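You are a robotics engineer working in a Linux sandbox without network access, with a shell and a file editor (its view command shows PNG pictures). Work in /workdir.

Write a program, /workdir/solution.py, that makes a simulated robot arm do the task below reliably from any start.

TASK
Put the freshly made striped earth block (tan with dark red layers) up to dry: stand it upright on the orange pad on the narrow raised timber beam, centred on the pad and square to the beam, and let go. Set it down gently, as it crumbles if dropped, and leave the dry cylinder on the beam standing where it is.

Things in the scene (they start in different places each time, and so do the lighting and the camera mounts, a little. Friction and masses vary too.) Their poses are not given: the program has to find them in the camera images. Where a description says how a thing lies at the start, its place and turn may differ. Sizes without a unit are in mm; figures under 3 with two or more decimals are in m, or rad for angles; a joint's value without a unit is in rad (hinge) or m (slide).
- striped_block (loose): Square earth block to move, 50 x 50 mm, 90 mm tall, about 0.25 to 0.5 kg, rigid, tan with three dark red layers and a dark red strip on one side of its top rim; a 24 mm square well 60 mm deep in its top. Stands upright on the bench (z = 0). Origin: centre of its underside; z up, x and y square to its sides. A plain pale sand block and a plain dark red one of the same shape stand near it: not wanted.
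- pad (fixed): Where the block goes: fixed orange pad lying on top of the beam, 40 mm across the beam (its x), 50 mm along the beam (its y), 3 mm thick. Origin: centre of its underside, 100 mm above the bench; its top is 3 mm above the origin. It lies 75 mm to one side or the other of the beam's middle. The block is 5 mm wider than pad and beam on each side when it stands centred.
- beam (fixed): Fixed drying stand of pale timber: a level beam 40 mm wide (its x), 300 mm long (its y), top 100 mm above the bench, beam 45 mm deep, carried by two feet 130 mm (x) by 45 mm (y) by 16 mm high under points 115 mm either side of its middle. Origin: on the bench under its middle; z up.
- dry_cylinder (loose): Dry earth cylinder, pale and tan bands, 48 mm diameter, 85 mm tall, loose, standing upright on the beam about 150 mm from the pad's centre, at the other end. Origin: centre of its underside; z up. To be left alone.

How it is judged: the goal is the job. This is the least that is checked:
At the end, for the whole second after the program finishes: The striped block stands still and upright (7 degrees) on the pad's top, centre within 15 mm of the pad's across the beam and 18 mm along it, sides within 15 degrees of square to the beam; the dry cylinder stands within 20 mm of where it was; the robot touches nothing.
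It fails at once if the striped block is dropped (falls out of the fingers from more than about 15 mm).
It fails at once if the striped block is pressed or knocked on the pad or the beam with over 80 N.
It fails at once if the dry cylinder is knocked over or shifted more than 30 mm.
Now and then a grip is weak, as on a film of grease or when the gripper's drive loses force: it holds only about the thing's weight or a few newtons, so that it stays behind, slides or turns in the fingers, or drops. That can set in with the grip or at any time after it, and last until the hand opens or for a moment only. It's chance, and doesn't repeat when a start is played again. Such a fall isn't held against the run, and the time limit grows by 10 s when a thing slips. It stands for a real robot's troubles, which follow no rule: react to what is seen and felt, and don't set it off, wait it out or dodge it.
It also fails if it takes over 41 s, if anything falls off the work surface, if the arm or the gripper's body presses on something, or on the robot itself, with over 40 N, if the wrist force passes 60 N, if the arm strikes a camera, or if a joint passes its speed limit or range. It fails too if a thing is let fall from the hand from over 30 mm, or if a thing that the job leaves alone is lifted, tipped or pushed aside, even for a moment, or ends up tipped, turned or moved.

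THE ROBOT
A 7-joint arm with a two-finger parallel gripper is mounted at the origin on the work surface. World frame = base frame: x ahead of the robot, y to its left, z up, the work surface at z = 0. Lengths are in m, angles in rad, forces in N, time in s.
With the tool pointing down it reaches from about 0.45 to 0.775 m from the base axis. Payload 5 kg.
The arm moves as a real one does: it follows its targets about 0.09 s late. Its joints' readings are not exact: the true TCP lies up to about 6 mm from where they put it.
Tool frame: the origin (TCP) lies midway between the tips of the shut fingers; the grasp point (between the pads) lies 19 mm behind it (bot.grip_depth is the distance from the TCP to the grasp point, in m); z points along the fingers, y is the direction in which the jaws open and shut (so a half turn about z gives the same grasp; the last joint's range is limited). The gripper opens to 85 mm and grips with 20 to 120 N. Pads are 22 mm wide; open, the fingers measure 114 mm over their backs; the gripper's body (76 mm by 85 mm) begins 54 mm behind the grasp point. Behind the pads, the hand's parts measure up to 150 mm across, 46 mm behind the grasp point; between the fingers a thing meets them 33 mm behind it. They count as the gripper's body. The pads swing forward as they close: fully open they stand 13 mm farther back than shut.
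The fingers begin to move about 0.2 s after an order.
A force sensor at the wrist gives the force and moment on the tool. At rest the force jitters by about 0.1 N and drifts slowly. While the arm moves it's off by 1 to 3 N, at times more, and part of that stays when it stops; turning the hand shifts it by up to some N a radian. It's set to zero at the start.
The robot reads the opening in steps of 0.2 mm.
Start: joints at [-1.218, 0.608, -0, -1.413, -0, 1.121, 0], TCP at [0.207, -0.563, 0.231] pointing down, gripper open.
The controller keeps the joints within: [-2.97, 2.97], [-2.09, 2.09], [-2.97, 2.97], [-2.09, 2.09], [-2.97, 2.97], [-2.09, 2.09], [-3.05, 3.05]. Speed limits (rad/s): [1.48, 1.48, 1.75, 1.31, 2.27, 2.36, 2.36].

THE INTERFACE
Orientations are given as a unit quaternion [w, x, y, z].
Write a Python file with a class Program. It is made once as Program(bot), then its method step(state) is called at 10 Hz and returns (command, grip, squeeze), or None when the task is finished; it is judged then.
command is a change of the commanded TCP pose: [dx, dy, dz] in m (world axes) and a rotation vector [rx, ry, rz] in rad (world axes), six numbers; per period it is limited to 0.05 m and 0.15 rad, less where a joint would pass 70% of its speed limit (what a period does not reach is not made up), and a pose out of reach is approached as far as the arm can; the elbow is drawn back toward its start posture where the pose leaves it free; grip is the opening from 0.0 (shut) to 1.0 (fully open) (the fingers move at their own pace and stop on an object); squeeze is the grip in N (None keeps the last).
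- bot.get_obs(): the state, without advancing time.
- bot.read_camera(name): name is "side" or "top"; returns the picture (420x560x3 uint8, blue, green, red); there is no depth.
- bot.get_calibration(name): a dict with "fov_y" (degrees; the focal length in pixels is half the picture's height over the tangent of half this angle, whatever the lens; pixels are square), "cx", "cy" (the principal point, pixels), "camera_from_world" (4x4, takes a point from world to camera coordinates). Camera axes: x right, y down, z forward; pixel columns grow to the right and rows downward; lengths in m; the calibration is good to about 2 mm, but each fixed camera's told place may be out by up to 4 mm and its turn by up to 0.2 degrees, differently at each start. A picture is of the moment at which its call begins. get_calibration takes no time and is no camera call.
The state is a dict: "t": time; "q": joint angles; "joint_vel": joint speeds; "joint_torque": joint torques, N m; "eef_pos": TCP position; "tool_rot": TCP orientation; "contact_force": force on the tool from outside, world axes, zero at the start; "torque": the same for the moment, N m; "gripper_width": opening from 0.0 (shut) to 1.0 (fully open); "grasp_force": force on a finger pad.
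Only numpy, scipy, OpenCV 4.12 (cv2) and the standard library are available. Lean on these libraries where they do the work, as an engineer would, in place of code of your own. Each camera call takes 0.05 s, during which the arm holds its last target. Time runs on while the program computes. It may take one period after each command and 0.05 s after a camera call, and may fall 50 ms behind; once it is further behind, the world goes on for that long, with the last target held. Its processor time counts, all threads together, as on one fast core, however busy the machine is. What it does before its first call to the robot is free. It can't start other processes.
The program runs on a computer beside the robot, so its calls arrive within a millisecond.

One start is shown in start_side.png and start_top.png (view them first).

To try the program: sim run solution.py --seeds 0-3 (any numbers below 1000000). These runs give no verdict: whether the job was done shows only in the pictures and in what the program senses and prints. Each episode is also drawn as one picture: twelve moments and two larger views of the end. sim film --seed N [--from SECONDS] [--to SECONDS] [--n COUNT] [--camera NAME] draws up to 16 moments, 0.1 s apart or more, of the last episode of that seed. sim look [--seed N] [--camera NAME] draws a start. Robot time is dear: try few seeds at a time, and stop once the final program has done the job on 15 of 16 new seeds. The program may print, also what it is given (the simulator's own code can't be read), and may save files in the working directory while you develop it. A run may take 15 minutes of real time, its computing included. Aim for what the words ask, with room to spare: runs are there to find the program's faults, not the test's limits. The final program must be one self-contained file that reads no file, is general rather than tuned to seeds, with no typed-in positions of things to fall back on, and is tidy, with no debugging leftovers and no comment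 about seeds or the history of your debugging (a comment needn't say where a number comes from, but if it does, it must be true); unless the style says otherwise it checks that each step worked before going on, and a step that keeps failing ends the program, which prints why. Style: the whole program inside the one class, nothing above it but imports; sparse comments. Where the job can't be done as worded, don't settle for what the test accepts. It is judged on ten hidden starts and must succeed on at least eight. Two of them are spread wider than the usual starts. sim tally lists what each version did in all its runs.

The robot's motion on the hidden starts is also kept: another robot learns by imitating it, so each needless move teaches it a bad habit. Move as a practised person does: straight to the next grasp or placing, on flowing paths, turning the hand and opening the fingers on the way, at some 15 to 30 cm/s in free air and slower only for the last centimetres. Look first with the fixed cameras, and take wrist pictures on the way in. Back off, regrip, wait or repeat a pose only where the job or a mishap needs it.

View /workdir/start_side.png

View /workdir/start_top.png

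```bash
cd /workdir; ls -la; sim --help; sim run --help; sim look --help; nproc; python3 -c "import cv2,scipy;print(cv2.__version__,scipy.__version__)"
```

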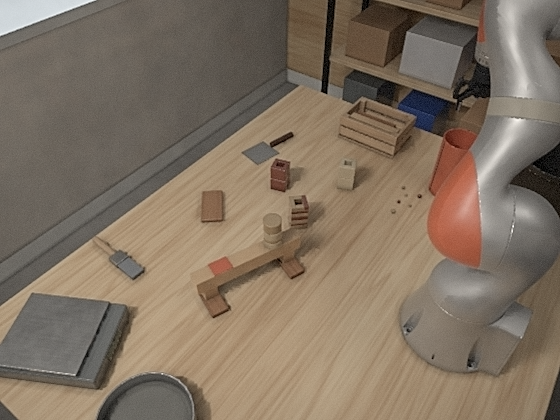

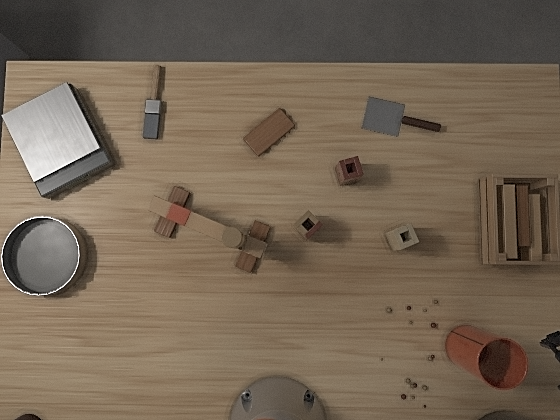

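```text
total 672
drwxr-xr-x  3 agent agent   4096 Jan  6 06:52 .
drwxr-xr-x 23 root  root    4096 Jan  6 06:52 ..
drwxr-xr-x  2 agent agent   4096 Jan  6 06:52 pics
-rw-r--r--  1 agent agent 355112 Jan  1  1970 start_side.png
-rw-r--r--  1 agent agent 318825 Jan  1  1970 start_top.png
usage: sim [-h] {run,look,film,tally} ...

positional arguments:
  {run,look,film,tally}

options:
  -h, --help            show this help message and exit
usage: sim run [-h] [--seeds SEEDS] [--film] program

positional arguments:
  program

options:
  -h, --help     show this help message and exit
  --seeds SEEDS
  --film
usage: sim look [-h] [--seed SEED] [--camera CAMERA]

options:
  -h, --help       show this help message and exit
  --seed SEED
  --camera CAMERA
4
4.12.0 1.16.1
```

```bash
cd /workdir; for s in 1 2 3; do sim look --seed $s; done; ls -la pics; sim film --help; sim tally
```

```text
picture: /workdir/pics/look_1.png
picture: /workdir/pics/look_2.png
picture: /workdir/pics/look_3.png
total 1076
drwxr-xr-x 2 agent agent   4096 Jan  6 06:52 .
drwxr-xr-x 3 agent agent   4096 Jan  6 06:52 ..
-rw-r--r-- 1 agent agent 374479 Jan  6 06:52 look_1.png
-rw-r--r-- 1 agent agent 357506 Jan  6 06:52 look_2.png
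-rw-r--r-- 1 agent agent 352553 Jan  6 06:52 look_3.png
usage: sim film [-h] [--seed SEED] [--from START] [--to STOP] [--n N]
                [--camera CAMERA]

options:
  -h, --help       show this help message and exit
  --seed SEED
  --from START
  --to STOP
  --n N
  --camera CAMERA
no runs yet
```

View /workdir/pics/look_1.png

```bash
cd /workdir; cat > grab.py <<'E'
import numpy as np, cv2, pickle, os, time
class Program:
    def __init__(s, bot):
        s.bot=bot
    def step(s, st):
        b=s.bot
        d={n:(b.read_camera(n), b.get_calibration(n)) for n in ("side","top")}
        d['st']=st
        os.makedirs('data',exist_ok=True)
        k=len(os.listdir('data'))
        pickle.dump(d,open('data/%03d.pkl'%k,'wb'))
        if k==0: print(st, d['side'][1], d['top'][1], b.grip_depth, [a for a in dir(b) if a[0]!='_'])
        return None
E
sim run grab.py --seeds 0-0; ls data
```

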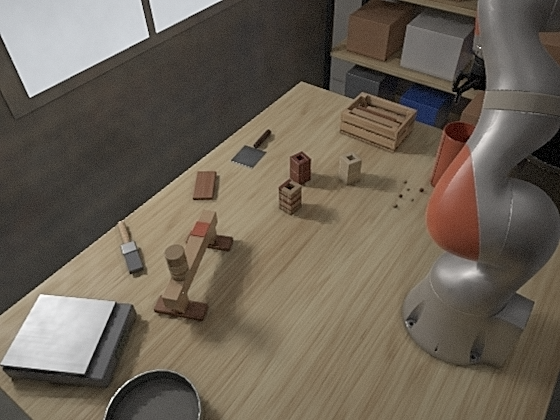

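```text
seed 0: ran (1.4 s)
  peaks (forces smoothed over 0.04 s; joint_speed as a share of its limit): {'wrist_N': 0.03, 'joint_speed': 0.0}
  printed:
    {'t': 0.0, 'q': array([-1.21800147e+00,  6.07799378e-01,  2.86166373e-06, -1.41319895e+00,
           -8.71775985e-08,  1.12059609e+00,  2.74217973e-06]), 'joint_vel': array([-0.00338905, -0.00121662, -0.00284501, -0.00023939,  0.00177519,
            0.00458666,  0.00037219]), 'joint_torque': array([-5.73449859e-03, -5.85161588e+01, -5.03241766e-01,  2.38468701e+01,
           -6.43161058e-01,  4.15390615e-03,  6.27277010e-03]), 'eef_pos': array([ 0.20731094, -0.56303586,  0.23132184]), 'tool_rot': array([-1.14447449e-06,  8.20219953e-01, -5.72048275e-01, -2.81225615e-07]), 'contact_force': array([0., 0., 0.]), 'torque': array([-0.00446669, -0.00288922, -0.00671861]), 'grasp_force': 0.0, 'gripper_width': 1.0009953161592504} {'fov_y': 48.667948722555536, 'cx': 282.10699891896405, 'cy': 207.8404598947292, 'camera_from_world': array([[-0.79777377, -0.60283206,  0.01226827,  0.40328415],
           [-0.43207064,  0.55736351, -0.70898581,  0.30077825],
           [ 0.42056149, -0.57091104, -0.70511603,  1.13401966],
           [ 0.        ,  0.        ,  0.        ,  1.        ]])} {'fov_y': 47.50343520673786, 'cx': 277.49012078136667, 'cy': 213.35012126695926, 'camera_from_world': array([[-0.00592281, -0.99998009,  0.00217818, -0.02355108],
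           [-0.99504967,  0.00567749, -0.09921654,  0.53096762],
           [ 0.0992022 , -0.00275504, -0.99506348,  1.17339866],
           [ 0.        ,  0.        ,  0.        ,  1.        ]])} 0.0187 ['PlanningError', 'get_calibration', 'get_obs', 'grip_depth', 'read_camera']
1 run
000.pkl
```

```bash
cd /workdir; sim run grab.py --seeds 1-15 | grep -c ran; cat > mont.py <<'E'
import pickle,cv2,numpy as np,glob
fs=sorted(glob.glob('data/*.pkl'))
D=[pickle.load(open(f,'rb')) for f in fs]
for cam,(y0,y1,x0,x1) in dict(top=(90,350,80,480),side=(110,370,60,460)).items():
    ims=[cv2.putText(d[cam][0][y0:y1,x0:x1].copy(),str(i),(5,20),0,.7,(0,255,0),2) for i,d in enumerate(D[:16])]
    cv2.imwrite(f'm_{cam}.png',np.vstack([np.hstack(ims[i:i+4]) for i in range(0,16,4)]))
for d in D:
    print([ (np.round(np.linalg.inv(d[c][1]['camera_from_world'])[:3,3],3),round(d[c][1]['fov_y'],1)) for c in ('side','top')], d['st']['eef_pos'].round(3))
E
python3 mont.py
```

View /workdir/m_top.png

View /workdir/m_side.png

```text
15
[(array([-0.025,  0.723,  1.008]), 48.7), (array([ 0.412, -0.023,  1.22 ]), 47.5)] [ 0.207 -0.563  0.231]
[(array([-0.046,  0.745,  1.008]), 48.7), (array([ 0.42 , -0.013,  1.247]), 47.5)] [ 0.207 -0.563  0.231]
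[(array([-0.03 ,  0.74 ,  1.043]), 48.7), (array([0.406, 0.004, 1.246]), 47.5)] [ 0.207 -0.563  0.231]
[(array([-0.026,  0.737,  1.022]), 48.7), (array([ 0.397, -0.014,  1.243]), 47.5)] [ 0.207 -0.563  0.231]
[(array([-0.01 ,  0.711,  1.037]), 48.7), (array([ 0.397, -0.026,  1.247]), 47.5)] [ 0.207 -0.563  0.231]
[(array([-0.042,  0.734,  1.026]), 48.7), (array([ 4.060e-01, -1.000e-03,  1.234e+00]), 47.5)] [ 0.207 -0.563  0.231]
[(array([-0.024,  0.722,  1.02 ]), 48.7), (array([ 0.434, -0.028,  1.235]), 47.5)] [ 0.207 -0.563  0.231]
[(array([-0.043,  0.718,  1.027]), 48.7), (array([ 0.394, -0.022,  1.226]), 47.5)] [ 0.207 -0.563  0.231]
[(array([-0.01 ,  0.726,  1.045]), 48.7), (array([ 0.428, -0.003,  1.237]), 47.5)] [ 0.207 -0.563  0.231]
[(array([-0.012,  0.739,  1.031]), 48.7), (array([ 0.405, -0.015,  1.247]), 47.5)] [ 0.207 -0.563  0.231]
[(array([-0.008,  0.74 ,  1.046]), 48.7), (array([ 0.432, -0.021,  1.253]), 47.5)] [ 0.207 -0.563  0.231]
[(array([-0.019,  0.721,  1.048]), 48.7), (array([ 0.404, -0.021,  1.253]), 47.5)] [ 0.207 -0.563  0.231]
[(array([-0.042,  0.741,  1.039]), 48.7), (array([ 0.416, -0.006,  1.236]), 47.5)] [ 0.207 -0.563  0.231]
[(array([-0.039,  0.729,  1.037]), 48.7), (array([ 0.43 , -0.016,  1.248]), 47.5)] [ 0.207 -0.563  0.231]
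[(array([-0.034,  0.72 ,  1.026]), 48.7), (array([ 0.427, -0.015,  1.239]), 47.5)] [ 0.207 -0.563  0.231]
[(array([-0.03 ,  0.733,  1.038]), 48.7), (array([ 0.402, -0.009,  1.247]), 47.5)] [ 0.207 -0.563  0.231]
```

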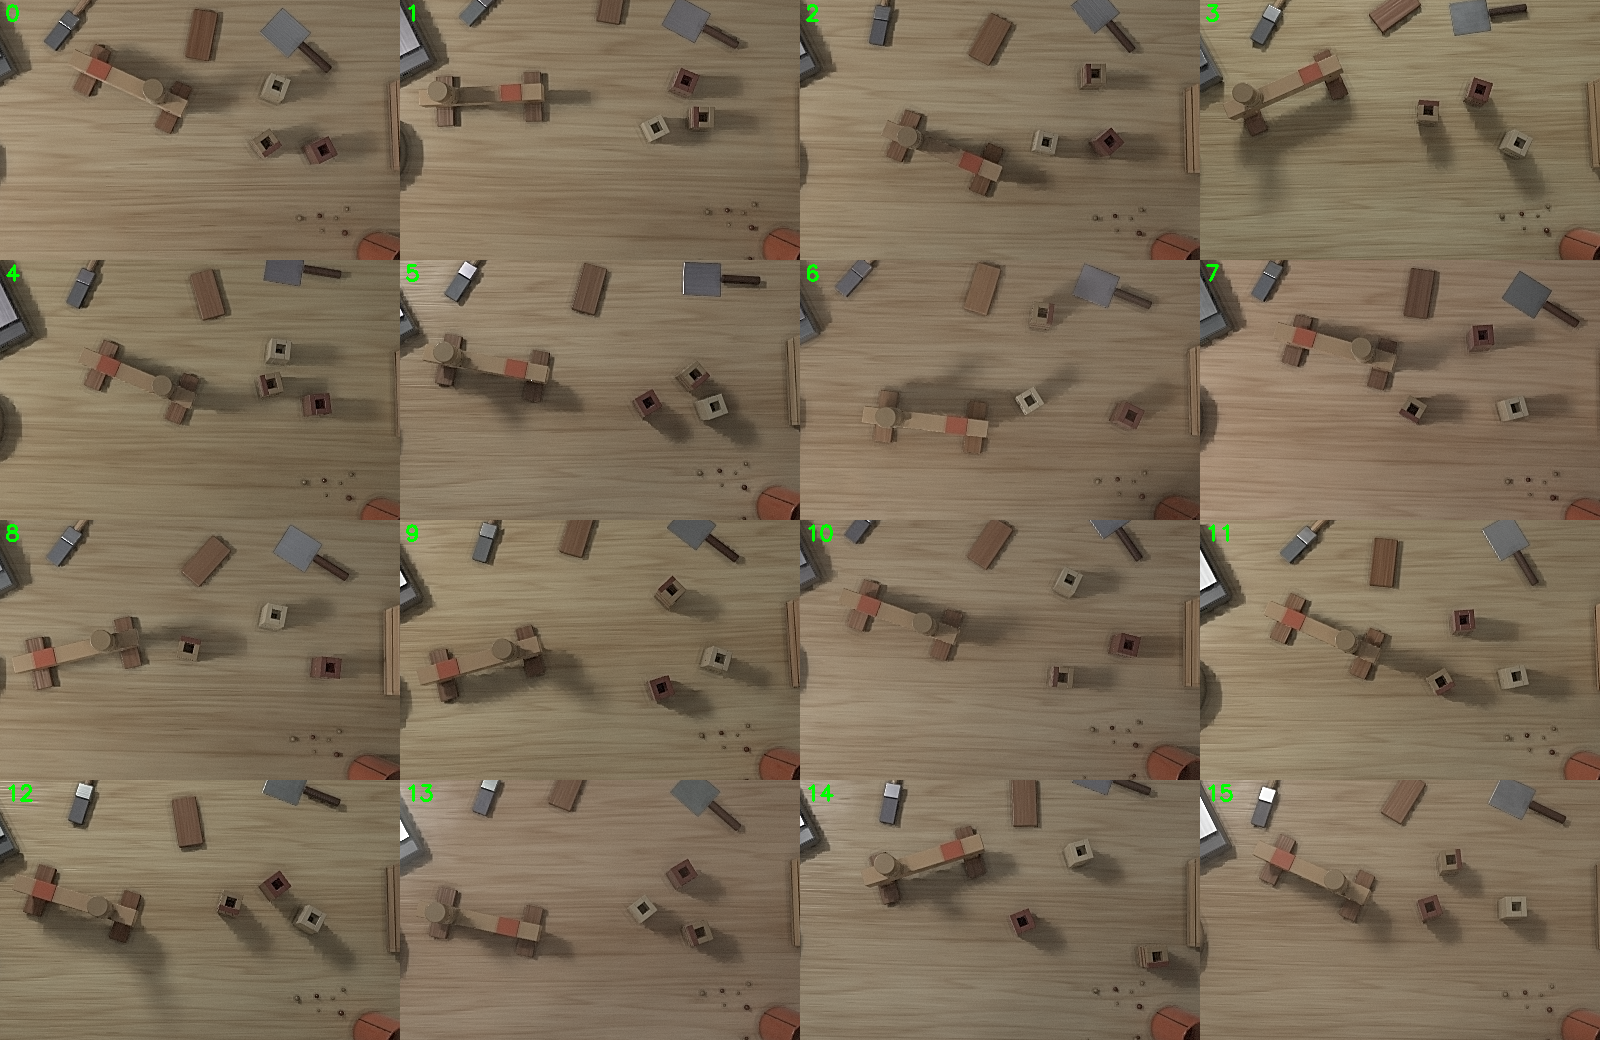

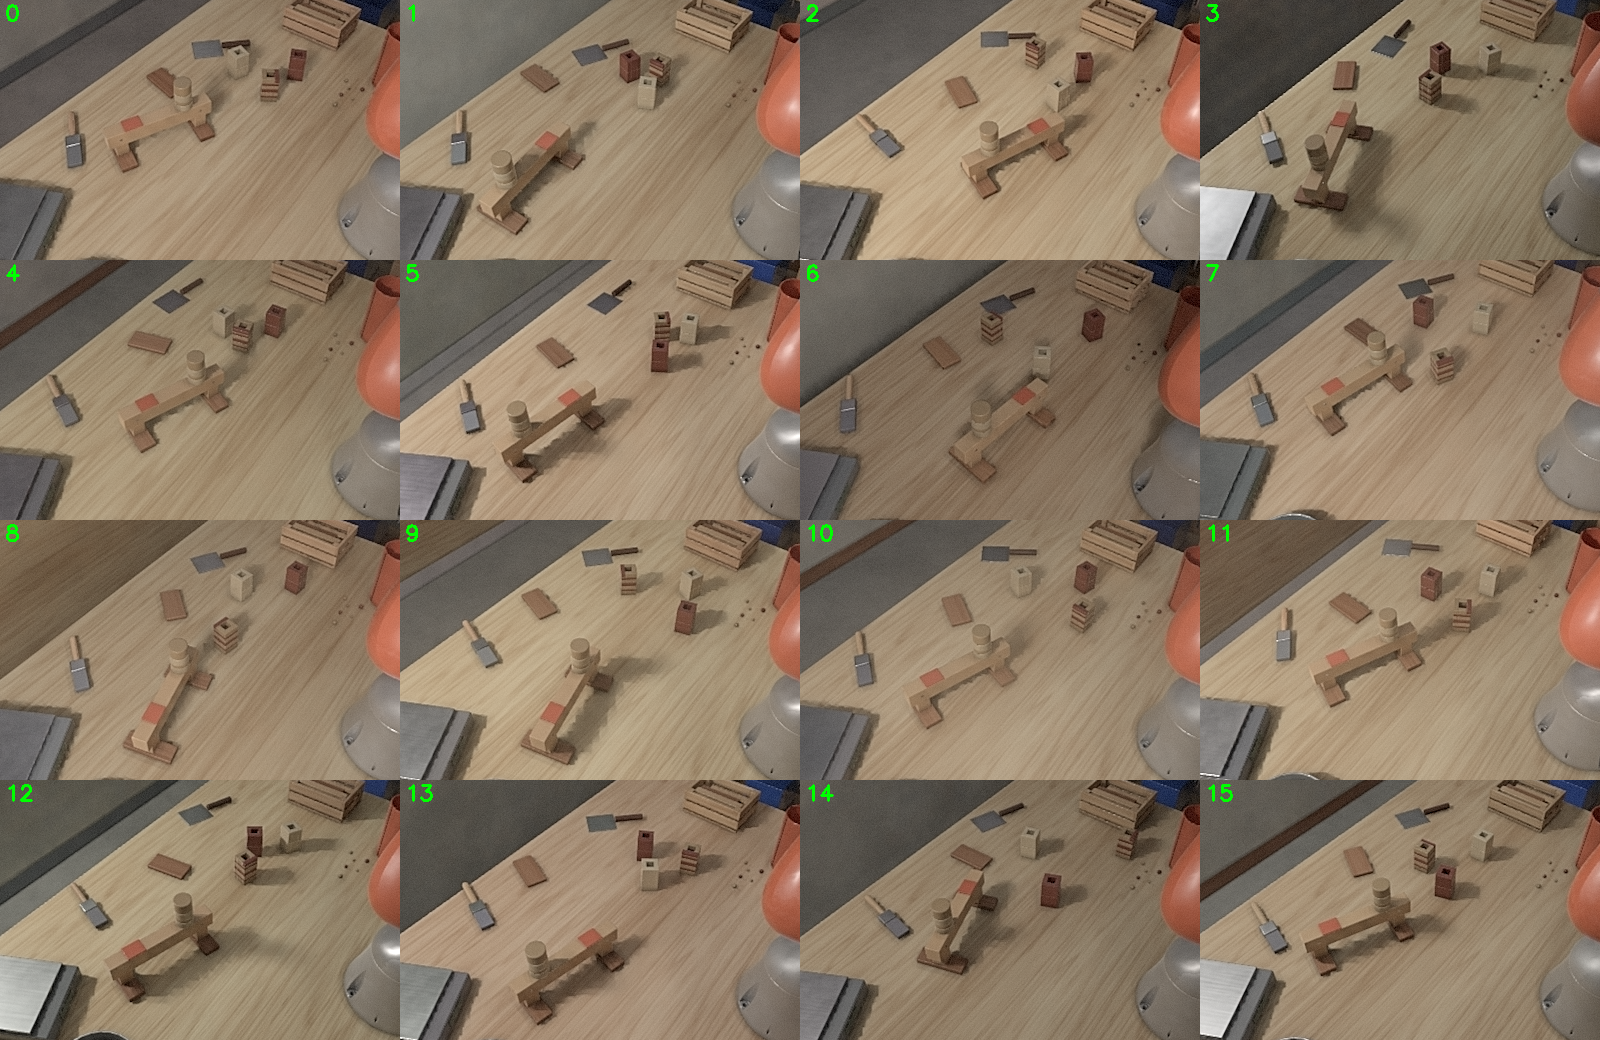

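```bash
cd /workdir; cat > zoom.py <<'E'
import pickle,cv2,numpy as np,glob
D=[pickle.load(open(f,'rb')) for f in sorted(glob.glob('data/*.pkl'))]
def z(i,cam,x,y,w=130,h=100): return cv2.resize(D[i][cam][0][y:y+h,x:x+w],None,fx=6,fy=6,interpolation=cv2.INTER_CUBIC)
cv2.imwrite('z.png',np.vstack([np.hstack([z(5,'top',300,170),z(5,'side',270,140)]),np.hstack([z(6,'top',150,205),z(6,'side',200,220)])]))
E
python3 zoom.py
```

View /workdir/z.png

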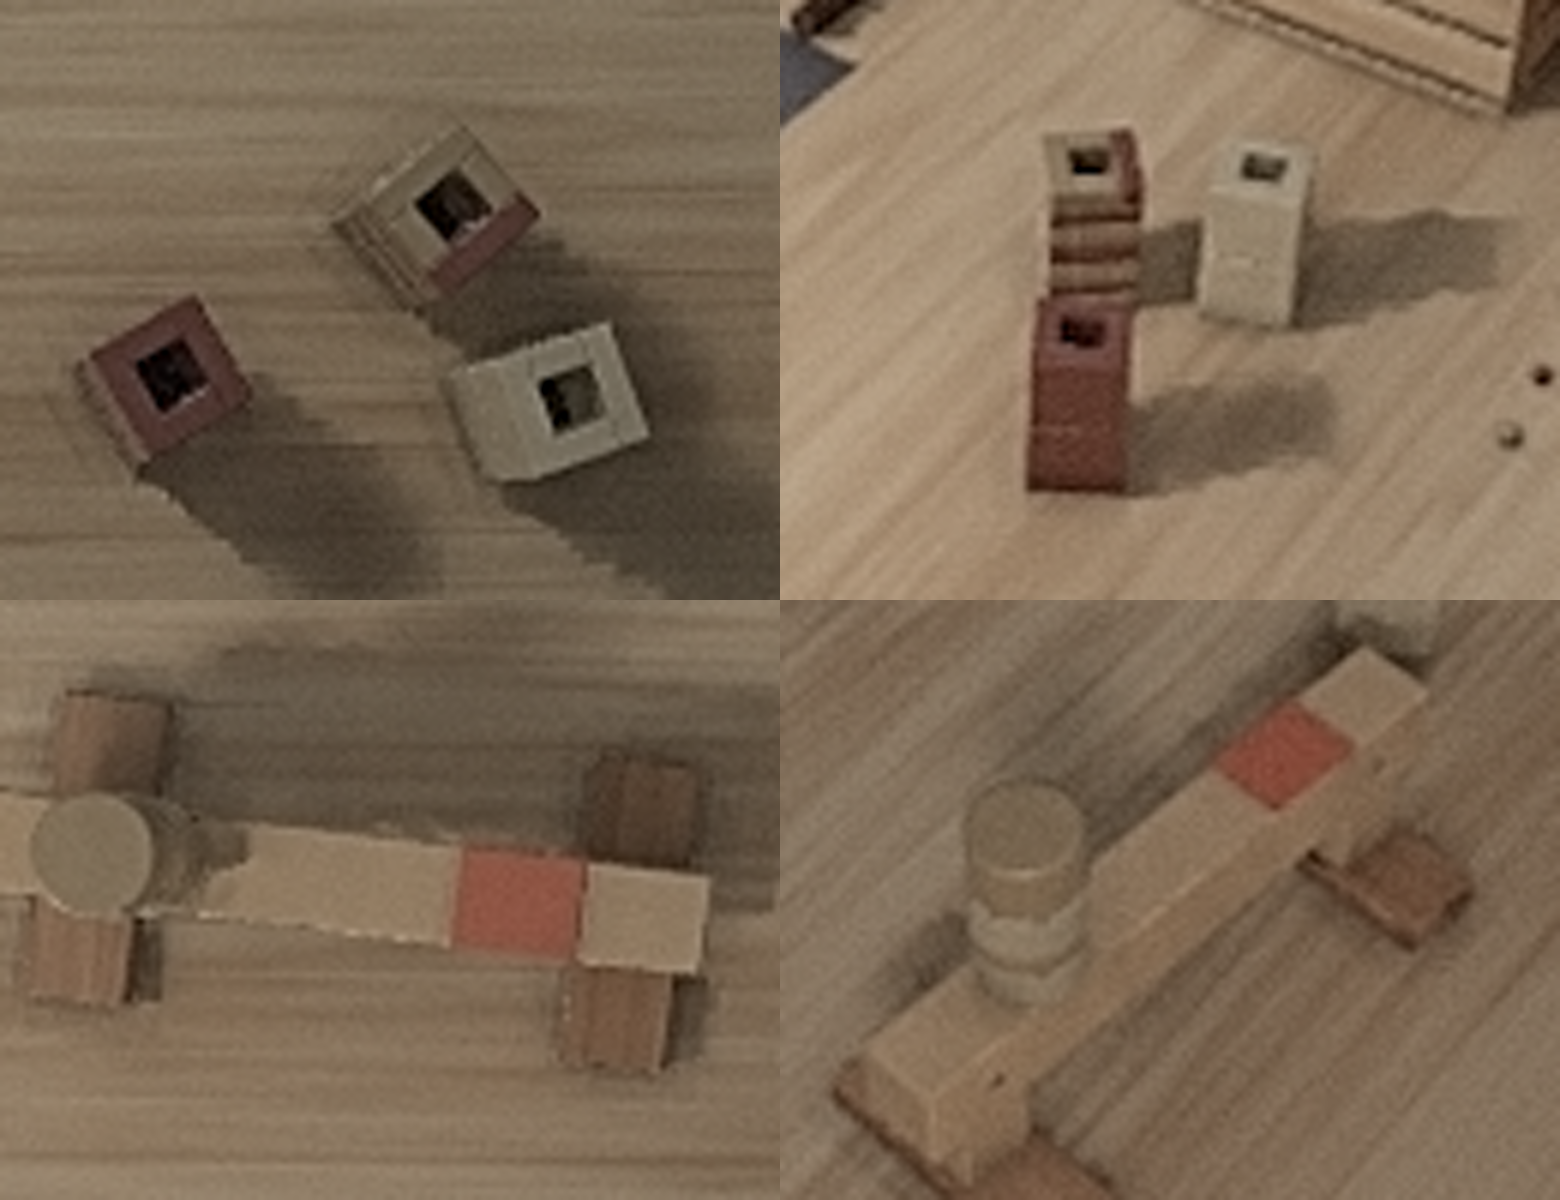

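```bash
cd /workdir; cat > proto.py <<'E'
import pickle,cv2,numpy as np,glob,time
D=[pickle.load(open(f,'rb')) for f in sorted(glob.glob('data/*.pkl'))]
def P(c):
    f=210/np.tan(np.radians(c['fov_y'])/2)
    return np.array([[f,0,c['cx']],[0,f,c['cy']],[0,0,1]])@np.array(c['camera_from_world'])[:3]
def plane(im,Pm,o,u,v,size):
    H=Pm@np.array([[*u,0],[*v,0],[*o,1]]).T
    return cv2.warpPerspective(im,H,size,flags=cv2.INTER_LINEAR|cv2.WARP_INVERSE_MAP)
if __name__=='__main__':
    rows=[]
    for i in (3,6,7,13):
        r=[]
        for cam in('top','side'):
            im=D[i][cam][0].astype(np.float32)+4
            red=np.log(im[...,2]/im[...,1])
            print(i,cam,np.median(red),np.median(np.log(im[...,1]/im[...,0])))
            r.append(cv2.resize(np.clip((red-np.median(red)+.15)*300,0,255).astype(np.uint8)[100:350,80:480],None,fx=2,fy=2))
        rows.append(np.hstack(r))
    cv2.imwrite('z.png',np.vstack(rows))
    # straightness of the far table edge
    for i in (3,5,12):
        g=cv2.GaussianBlur(D[i]['top'][0][...,2].astype(np.float32),(0,0),1.)
        xs=np.arange(30,540,10); gy=np.diff(cv2.blur(g,(9,1)),axis=0)[20:100]
        ys=gy[:,xs].argmax(0)+20; print(ys)
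E
python3 proto.py
```

View /workdir/z.png

```text
3 top 0.09038407 0.23309392
3 side 0.08923116 0.1612681
6 top 0.13353144 0.19237193
6 side 0.12562627 0.14571181
7 top 0.15246859 0.18081892
7 side 0.11247801 0.13976191
13 top 0.13815035 0.17366351
13 side 0.11531081 0.12306008
[66 66 66 66 66 66 65 65 65 65 64 64 64 64 64 63 63 63 63 63 63 62 62 62
 62 62 62 61 61 61 61 61 60 60 60 60 59 59 59 59 59 59 58 58 58 58 58 58
 57 57 57]
[56 56 56 56 56 56 56 56 56 56 56 56 56 56 56 56 56 56 56 55 55 55 55 55
 55 55 55 55 55 55 55 55 55 55 55 55 55 55 55 55 55 55 55 54 55 54 54 54
 54 54 54]
[54 55 55 55 55 55 55 56 56 56 56 56 56 93 95 57 57 57 57 57 57 57 58 58
 58 58 58 58 58 59 59 59 59 59 59 59 60 60 60 60 60 60 60 61 61 61 61 61
 61 61 62]
```

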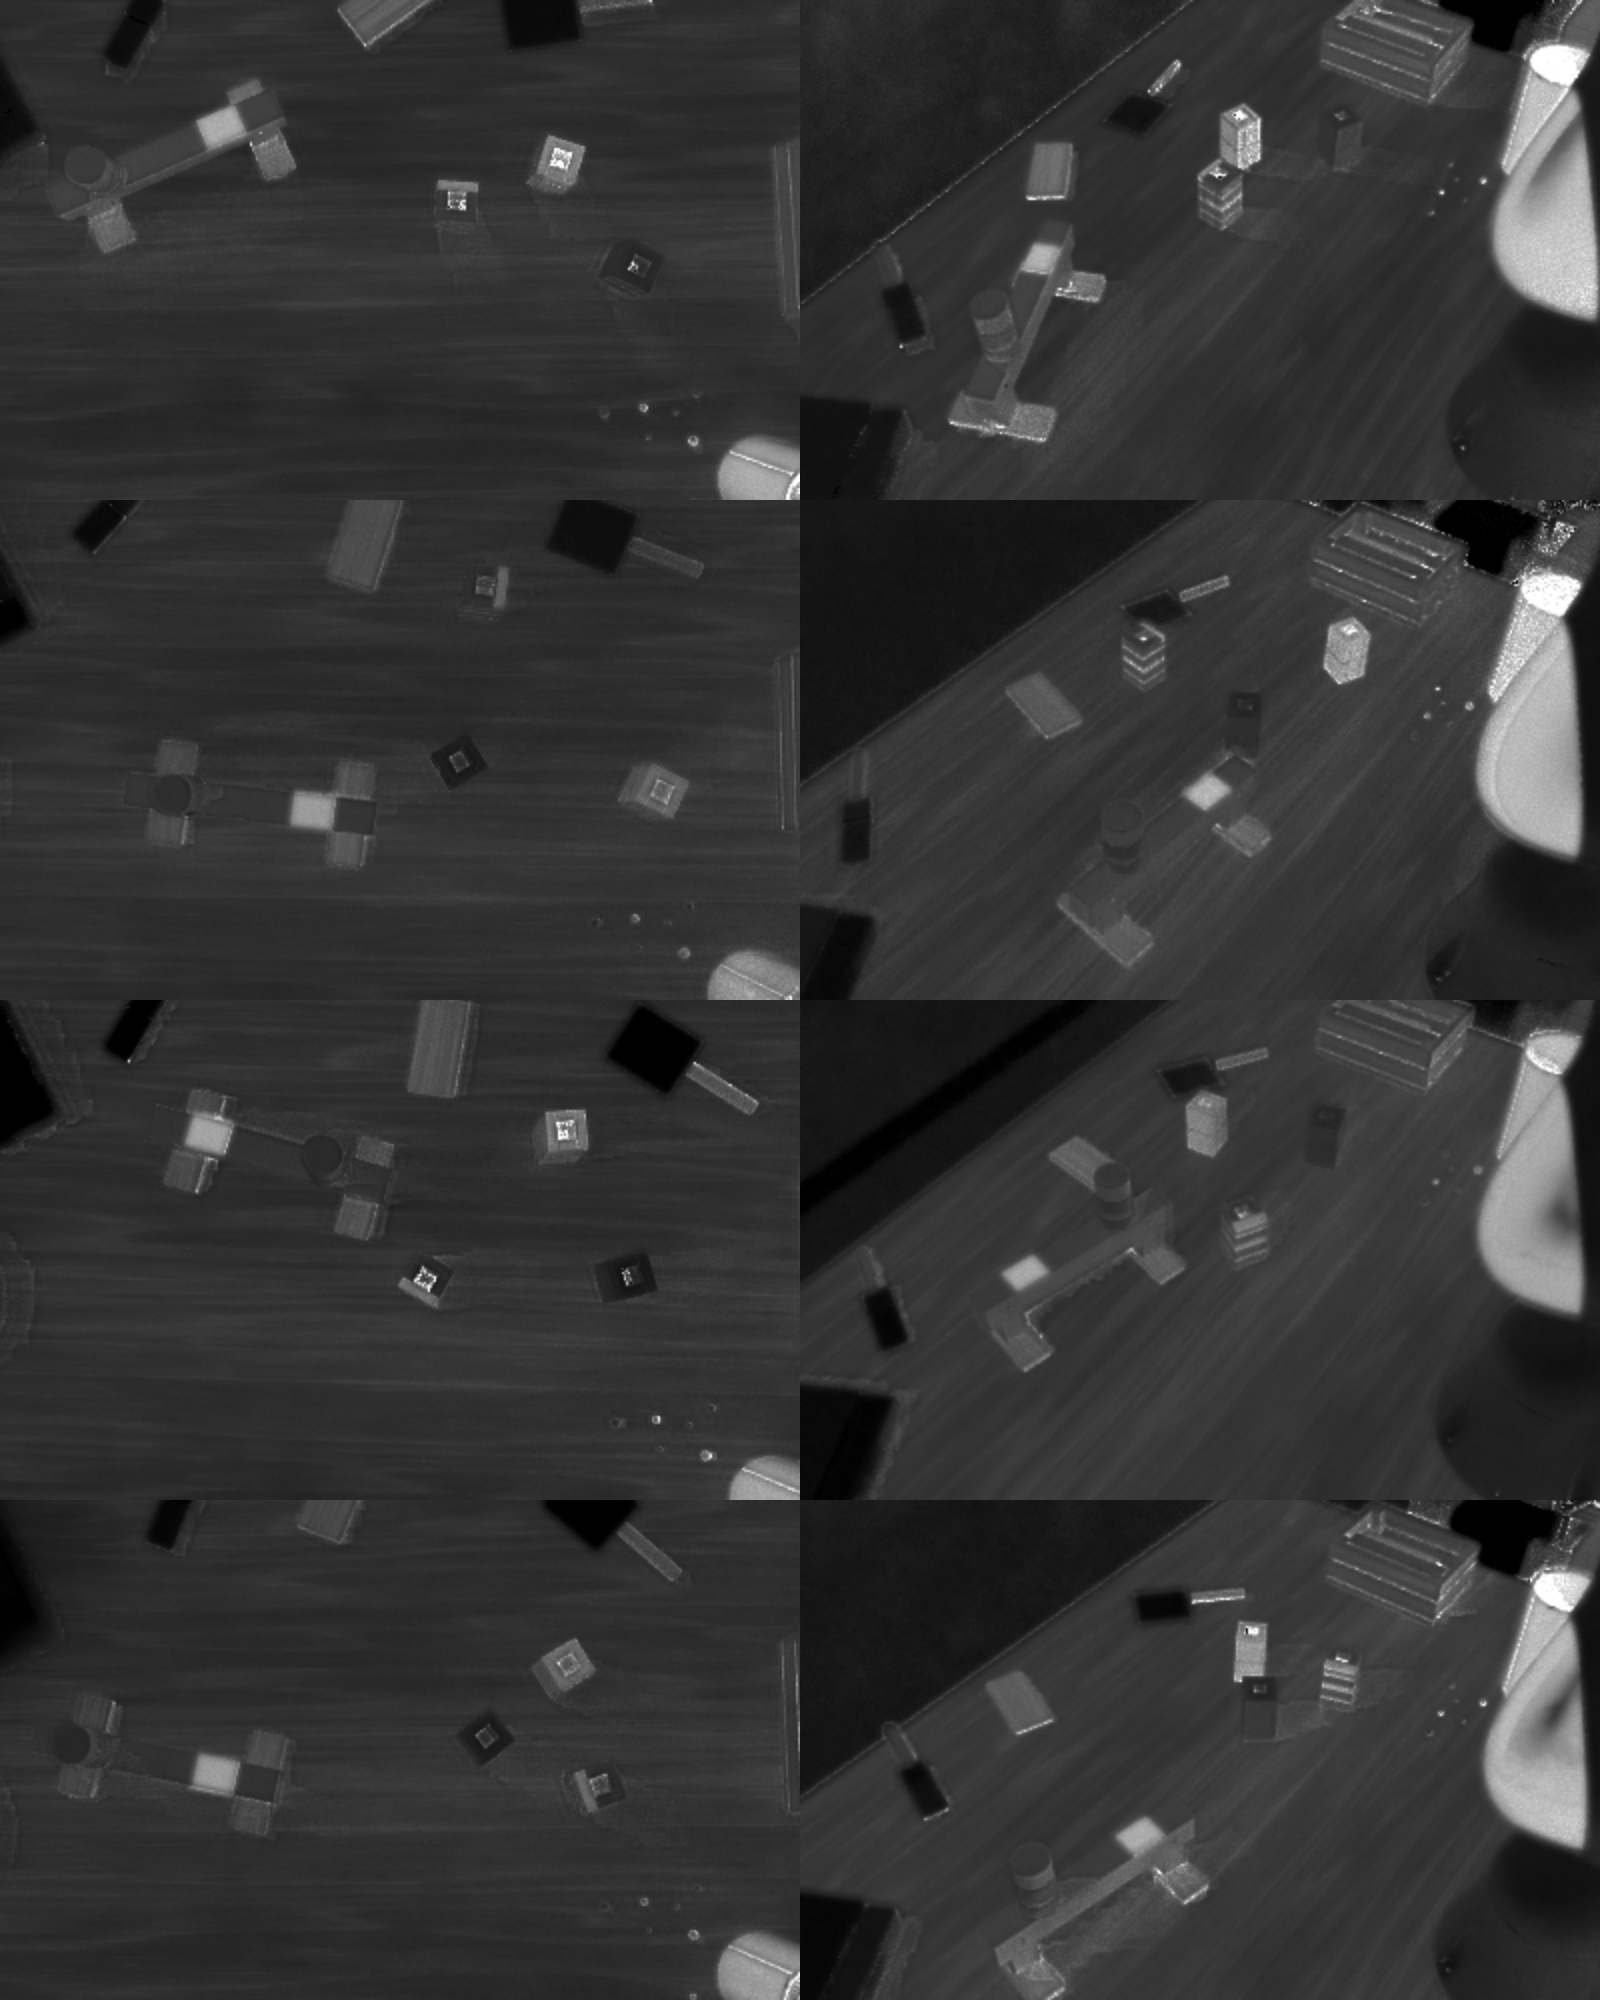

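```bash
cd /workdir; cat > p2.py <<'E'
from proto import *
from scipy.optimize import minimize
from scipy import ndimage as ni
def samp(f,Pm,pts):
    q=pts@Pm[:,:3].T+Pm[:,3]; q=(q[:,:2]/q[:,2:]).astype(np.float32)
    return cv2.remap(f,q[None],None,cv2.INTER_LINEAR)[0]
def rz(a): return np.array([[np.cos(a),-np.sin(a),0],[np.sin(a),np.cos(a),0],[0,0,1]])
g=np.arange(-22,23,2)*1e-3+0.; g=np.arange(-21,22,2)*1e-3
X,Y=[a.ravel() for a in np.meshgrid(g,g)]
pts=np.c_[X,Y,0*X+.09]; well=(np.maximum(abs(X),abs(Y))<.012)
rows=[];prof=[]
for i,d in enumerate(D):
    im=d['top'][0].astype(np.float32)+10; Pm=P(d['top'][1])
    lum=np.log(im[...,2]); red=np.log(im[...,2]/im[...,1])
    r=.002;o=np.array([.3,-.45,.09])
    L=plane(lum,Pm,o,(r,0,0),(0,r,0),(270,450))
    inner=cv2.blur(L,(9,9)); k=np.zeros((21,21),np.uint8);cv2.circle(k,(10,10),10,1,1)
    sc=cv2.erode(cv2.blur(L,(3,3)),k)-inner
    mx=np.argwhere((sc==cv2.dilate(sc,np.ones((15,15))))&(sc>.1))
    mx=sorted(mx,key=lambda p:-sc[tuple(p)])[:5]
    out=[]
    for v,u in mx:
        def f(p): return np.corrcoef(samp(lum,Pm,pts@rz(p[2]/20).T+[p[0]/1e3,p[1]/1e3,0]),well)[0,1]
        x0=[(o[0]+u*r)*1e3,(o[1]+v*r)*1e3]
        a=min(np.arange(0,1.57,.15)*20,key=lambda a:f([*x0,a]))
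        p0=np.array([*x0,a]);R=minimize(f,p0,method='Nelder-Mead',options=dict(initial_simplex=np.vstack([p0,p0+2*np.eye(3)]),xatol=.1,fatol=1e-3))
        p=R.x; sides=[np.median(samp(red,Pm,pts@rz(p[2]/20+k*np.pi/2).T+[p[0]/1e3,p[1]/1e3,0])[(X>.014)&(abs(Y)<.012)]) for k in range(4)]
        ss=np.sort(sides)
        out.append((ss[3]-ss[2],p,np.argmax(sides),R.fun))
        print(i,round(sc[v,u],2),round(R.fun,2),p.round(0),np.round(sides,2))
    _,p,k,_=max([o_ for o_ in out if o_[3]<-.7],key=lambda t:t[0]); Rm=rz(p[2]/20+k*np.pi/2); c=np.array([p[0],p[1],0])/1e3
    Ps=P(d['side'][1]); cam=np.linalg.inv(d['side'][1]['camera_from_world'])[:3,3]
    k=max(range(4),key=lambda k:(Rm@rz(k*np.pi/2))[:,0]@(cam-c)); F=Rm@rz(k*np.pi/2)
    a=plane(d['side'][0],Ps,c+F@[.025,-.04,.11],F[:,1]*.0005,(0,0,-.0005),(160,260))
    b=plane(d['top'][0],Pm,c+Rm@[-.04,.04,.09],Rm[:,0]*.0005,-Rm[:,1]*.0005,(160,160))
    cv2.rectangle(a,(30,40),(130,220),(0,255,0));cv2.rectangle(b,(30,30),(130,130),(0,255,0))
    af=a.astype(float)+10; prof.append(np.log(af[...,2]/af[...,1])[:,50:110].mean(1))
    rows.append(np.vstack([a,b]))
cv2.imwrite('z.png',cv2.convertScaleAbs(np.vstack([np.hstack(rows[:8]),np.hstack(rows[8:16])]),alpha=1.6))
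np.save('prof',prof)
ref=prof[0]; al=[]
for p in prof:
    s=max(range(-16,17),key=lambda s:np.corrcoef(np.roll(p,s)[30:230],ref[30:230])[0,1]); al.append((s,np.roll(p,s)))
ms=np.mean([s for s,_ in al]);print([s for s,_ in al]);m=np.mean([p for _,p in al],0)
print([(round(110-(j-ms)/2,1),round(m[j],2)) for j in range(20,250,3)])
E
python3 p2.py | sed 's/np.float64//g'
```

View /workdir/z.png

```text
0 0.94 -0.87 [ 461. -324.    9.] [0.31 0.33 0.28 0.31]
0 0.91 -0.85 [ 615. -218.   24.] [0.07 0.08 0.07 0.07]
0 0.84 -0.86 [ 478. -190.   12.] [0.13 0.14 0.31 0.13]
0 0.27 -0.55 [ 304. -312.    0.] [0.13 0.15 0.16 0.16]
0 0.16 -0.64 [ 300. -266.   10.] [0.13 0.15 0.15 0.14]
1 0.91 -0.9 [ 500. -142.   10.] [0.08 0.08 0.07 0.07]
1 0.87 -0.89 [ 616. -213.   24.] [0.34 0.33 0.31 0.33]
1 0.84 -0.86 [ 528. -254.   -1.] [0.13 0.34 0.12 0.11]
1 0.31 -0.66 [602. 352.   8.] [0.12 0.16 0.13 0.12]
1 0.3 -0.58 [ 300. -318.    2.] [0.14 0.16 0.15 0.16]
2 1.19 -0.81 [ 484. -144.   28.] [0.08 0.08 0.08 0.09]
2 0.8 -0.86 [ 488. -299.   14.] [0.34 0.34 0.33 0.33]
2 0.75 -0.82 [ 656. -264.    0.] [0.13 0.34 0.13 0.13]
2 0.25 -0.62 [ 302. -266.   14.] [0.12 0.12 0.12 0.12]
2 0.23 -0.48 [ 309. -315.    3.] [0.12 0.12 0.13 0.12]
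3 0.93 -0.86 [ 470. -308.   22.] [0.07 0.07 0.07 0.07]
3 0.92 -0.89 [ 603. -218.   25.] [0.34 0.31 0.34 0.32]
3 0.86 -0.87 [554. -89.  30.] [0.13 0.12 0.12 0.33]
3 0.18 -0.49 [ 301. -305.   32.] [0.08 0.08 0.08 0.08]
4 1.01 -0.83 [ 616. -210.   29.] [0.08 0.07 0.07 0.08]
4 0.98 -0.86 [ 482. -304.    2.] [0.31 0.34 0.3  0.32]
4 0.78 -0.85 [ 530. -186.    5.] [0.13 0.33 0.13 0.13]
4 0.18 -0.47 [ 298. -314.   17.] [0.13 0.13 0.13 0.13]
4 0.13 -0.67 [595. 188.  23.] [0.24 0.43 0.11 0.11]
5 1.09 -0.87 [ 468. -143.   11.] [0.34 0.33 0.31 0.33]
5 1.02 -0.82 [ 455. -304.    6.] [0.06 0.07 0.06 0.06]
5 0.88 -0.83 [ 533. -259.   14.] [0.12 0.12 0.31 0.12]
5 0.32 -0.65 [614. 302.  21.] [0.19 0.15 0.11 0.11]
5 0.28 -0.47 [ 304. -309.   -1.] [0.13 0.12 0.12 0.12]
6 0.83 -0.9 [ 489. -106.   11.] [0.08 0.08 0.08 0.07]
6 0.46 -0.96 [ 455. -348.   23.] [0.29 0.29 0.29 0.28]
6 0.44 -0.86 [ 703. -135.   29.] [0.13 0.13 0.28 0.13]
6 0.22 -0.48 [ 302. -319.    2.] [0.13 0.14 0.13 0.14]
6 0.17 -0.61 [ 297. -269.    2.] [0.13 0.14 0.14 0.14]
7 1.04 -0.9 [459. -40.  21.] [0.13 0.33 0.13 0.13]
7 1.01 -0.8 [ 470. -285.    5.] [0.08 0.08 0.08 0.08]
7 0.8 -0.85 [ 644. -205.    2.] [0.34 0.36 0.34 0.34]
7 0.35 -0.47 [ 308. -316.   -2.] [0.16 0.16 0.16 0.16]
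7 0.16 -0.64 [657. 209.  25.] [0.22 0.44 0.17 0.18]
8 0.99 -0.91 [511. -10.  28.] [0.12 0.12 0.12 0.32]
8 0.91 -0.83 [ 599. -220.   28.] [0.08 0.07 0.07 0.07]
8 0.9 -0.86 [ 472. -354.   -1.] [0.33 0.33 0.31 0.33]
8 0.54 -0.82 [516. 331.  31.] [0.2  0.42 0.11 0.09]
8 0.25 -0.5 [ 300. -317.    4.] [0.14 0.14 0.13 0.14]
9 1.02 -0.88 [ 419. -172.    6.] [0.36 0.35 0.32 0.34]
9 0.88 -0.86 [ 487. -316.   25.] [0.09 0.08 0.08 0.09]
9 0.86 -0.81 [ 660. -207.   15.] [0.34 0.14 0.13 0.14]
9 0.35 -0.68 [513. 343.  25.] [0.2  0.4  0.17 0.14]
9 0.29 -0.54 [ 310. -312.   30.] [0.11 0.11 0.11 0.09]
10 0.92 -0.83 [ 665. -204.   23.] [0.08 0.08 0.07 0.08]
10 0.76 -0.86 [ 507. -350.   28.] [0.34 0.33 0.33 0.33]
10 0.51 -0.86 [ 423. -190.   31.] [0.27 0.13 0.13 0.13]
10 0.36 -0.48 [ 298. -311.    4.] [0.11 0.13 0.12 0.12]
10 0.19 -0.64 [ 296. -266.   18.] [0.1  0.11 0.12 0.1 ]
11 1.1 -0.89 [ 429. -109.   10.] [0.13 0.13 0.32 0.12]
11 1.05 -0.85 [ 441. -293.    4.] [0.08 0.08 0.07 0.08]
11 1.0 -0.83 [ 580. -168.    1.] [0.33 0.35 0.33 0.34]
11 0.22 -0.63 [614. 225.   0.] [0.19 0.24 0.32 0.09]
11 0.18 -0.46 [ 302. -316.   13.] [0.12 0.11 0.1  0.12]
12 1.08 -0.89 [ 528. -103.   26.] [0.13 0.33 0.13 0.13]
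12 0.94 -0.83 [ 490. -303.   22.] [0.07 0.07 0.07 0.07]
12 0.9 -0.88 [ 573. -216.   12.] [0.35 0.35 0.33 0.35]
12 0.41 -0.52 [ 298. -307.    4.] [0.09 0.11 0.1  0.1 ]
12 0.2 -0.5 [673. 453.  10.] [-0.02 -0.03 -0.03  0.01]
13 0.84 -0.94 [ 508. -126.   13.] [0.08 0.08 0.08 0.08]
13 0.58 -0.89 [ 447. -262.    6.] [0.13 0.29 0.12 0.12]
13 0.52 -0.92 [ 595. -227.   10.] [0.31 0.3  0.28 0.3 ]
13 0.23 -0.5 [ 303. -311.    1.] [0.15 0.15 0.14 0.14]
13 0.15 -0.65 [ 302. -265.    1.] [0.14 0.14 0.15 0.14]
14 1.19 -0.87 [461. -84.   8.] [0.34 0.35 0.32 0.33]
14 0.97 -0.83 [ 636. -224.    6.] [0.07 0.07 0.07 0.07]
14 0.79 -0.77 [ 383. -410.    3.] [0.13 0.14 0.34 0.13]
14 0.33 -0.46 [ 306. -312.   16.] [0.11 0.11 0.1  0.11]
14 0.15 -0.66 [679.  45.   6.] [0.11 0.23 0.15 0.11]
15 0.74 -0.91 [ 509. -290.   32.] [0.08 0.08 0.08 0.08]
15 0.56 -0.94 [505. -80.   7.] [0.3  0.29 0.28 0.3 ]
15 0.47 -0.89 [ 622. -129.    2.] [0.13 0.13 0.13 0.29]
15 0.25 -0.56 [ 298. -309.    1.] [0.12 0.12 0.12 0.13]
15 0.22 -0.7 [643. 257.  11.] [0.18 0.33 0.13 0.11]
[0, 0, 0, 0, 0, 0, 0, 0, 0, 0, 0, 0, 0, 0, 0, 0]
[((100.0), (0.26)), ((98.5), (0.27)), ((97.0), (0.26)), ((95.5), (0.26)), ((94.0), (0.27)), ((92.5), (0.28)), ((91.0), (0.28)), ((89.5), (0.28)), ((88.0), (0.28)), ((86.5), (0.28)), ((85.0), (0.28)), ((83.5), (0.28)), ((82.0), (0.27)), ((80.5), (0.27)), ((79.0), (0.28)), ((77.5), (0.28)), ((76.0), (0.29)), ((74.5), (0.29)), ((73.0), (0.29)), ((71.5), (0.28)), ((70.0), (0.27)), ((68.5), (0.26)), ((67.0), (0.25)), ((65.5), (0.25)), ((64.0), (0.24)), ((62.5), (0.24)), ((61.0), (0.23)), ((59.5), (0.23)), ((58.0), (0.23)), ((56.5), (0.24)), ((55.0), (0.26)), ((53.5), (0.27)), ((52.0), (0.29)), ((50.5), (0.3)), ((49.0), (0.31)), ((47.5), (0.32)), ((46.0), (0.31)), ((44.5), (0.31)), ((43.0), (0.3)), ((41.5), (0.28)), ((40.0), (0.27)), ((38.5), (0.25)), ((37.0), (0.24)), ((35.5), (0.23)), ((34.0), (0.22)), ((32.5), (0.22)), ((31.0), (0.22)), ((29.5), (0.22)), ((28.0), (0.22)), ((26.5), (0.23)), ((25.0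), (0.23)), ((23.5), (0.23)), ((22.0), (0.23)), ((20.5), (0.23)), ((19.0), (0.23)), ((17.5), (0.22)), ((16.0), (0.21)), ((14.5), (0.21)), ((13.0), (0.21)), ((11.5), (0.2)), ((10.0), (0.2)), ((8.5), (0.2)), ((7.0), (0.2)), ((5.5), (0.19)), ((4.0), (0.19)), ((2.5), (0.19)), ((1.0), (0.19)), ((-0.5), (0.18)), ((-2.0), (0.18)), ((-3.5), (0.18)), ((-5.0), (0.19)), ((-6.5), (0.18)), ((-8.0), (0.18)), ((-9.5), (0.18)), ((-11.0), (0.18)), ((-12.5), (0.18)), ((-14.0), (0.18))]
```

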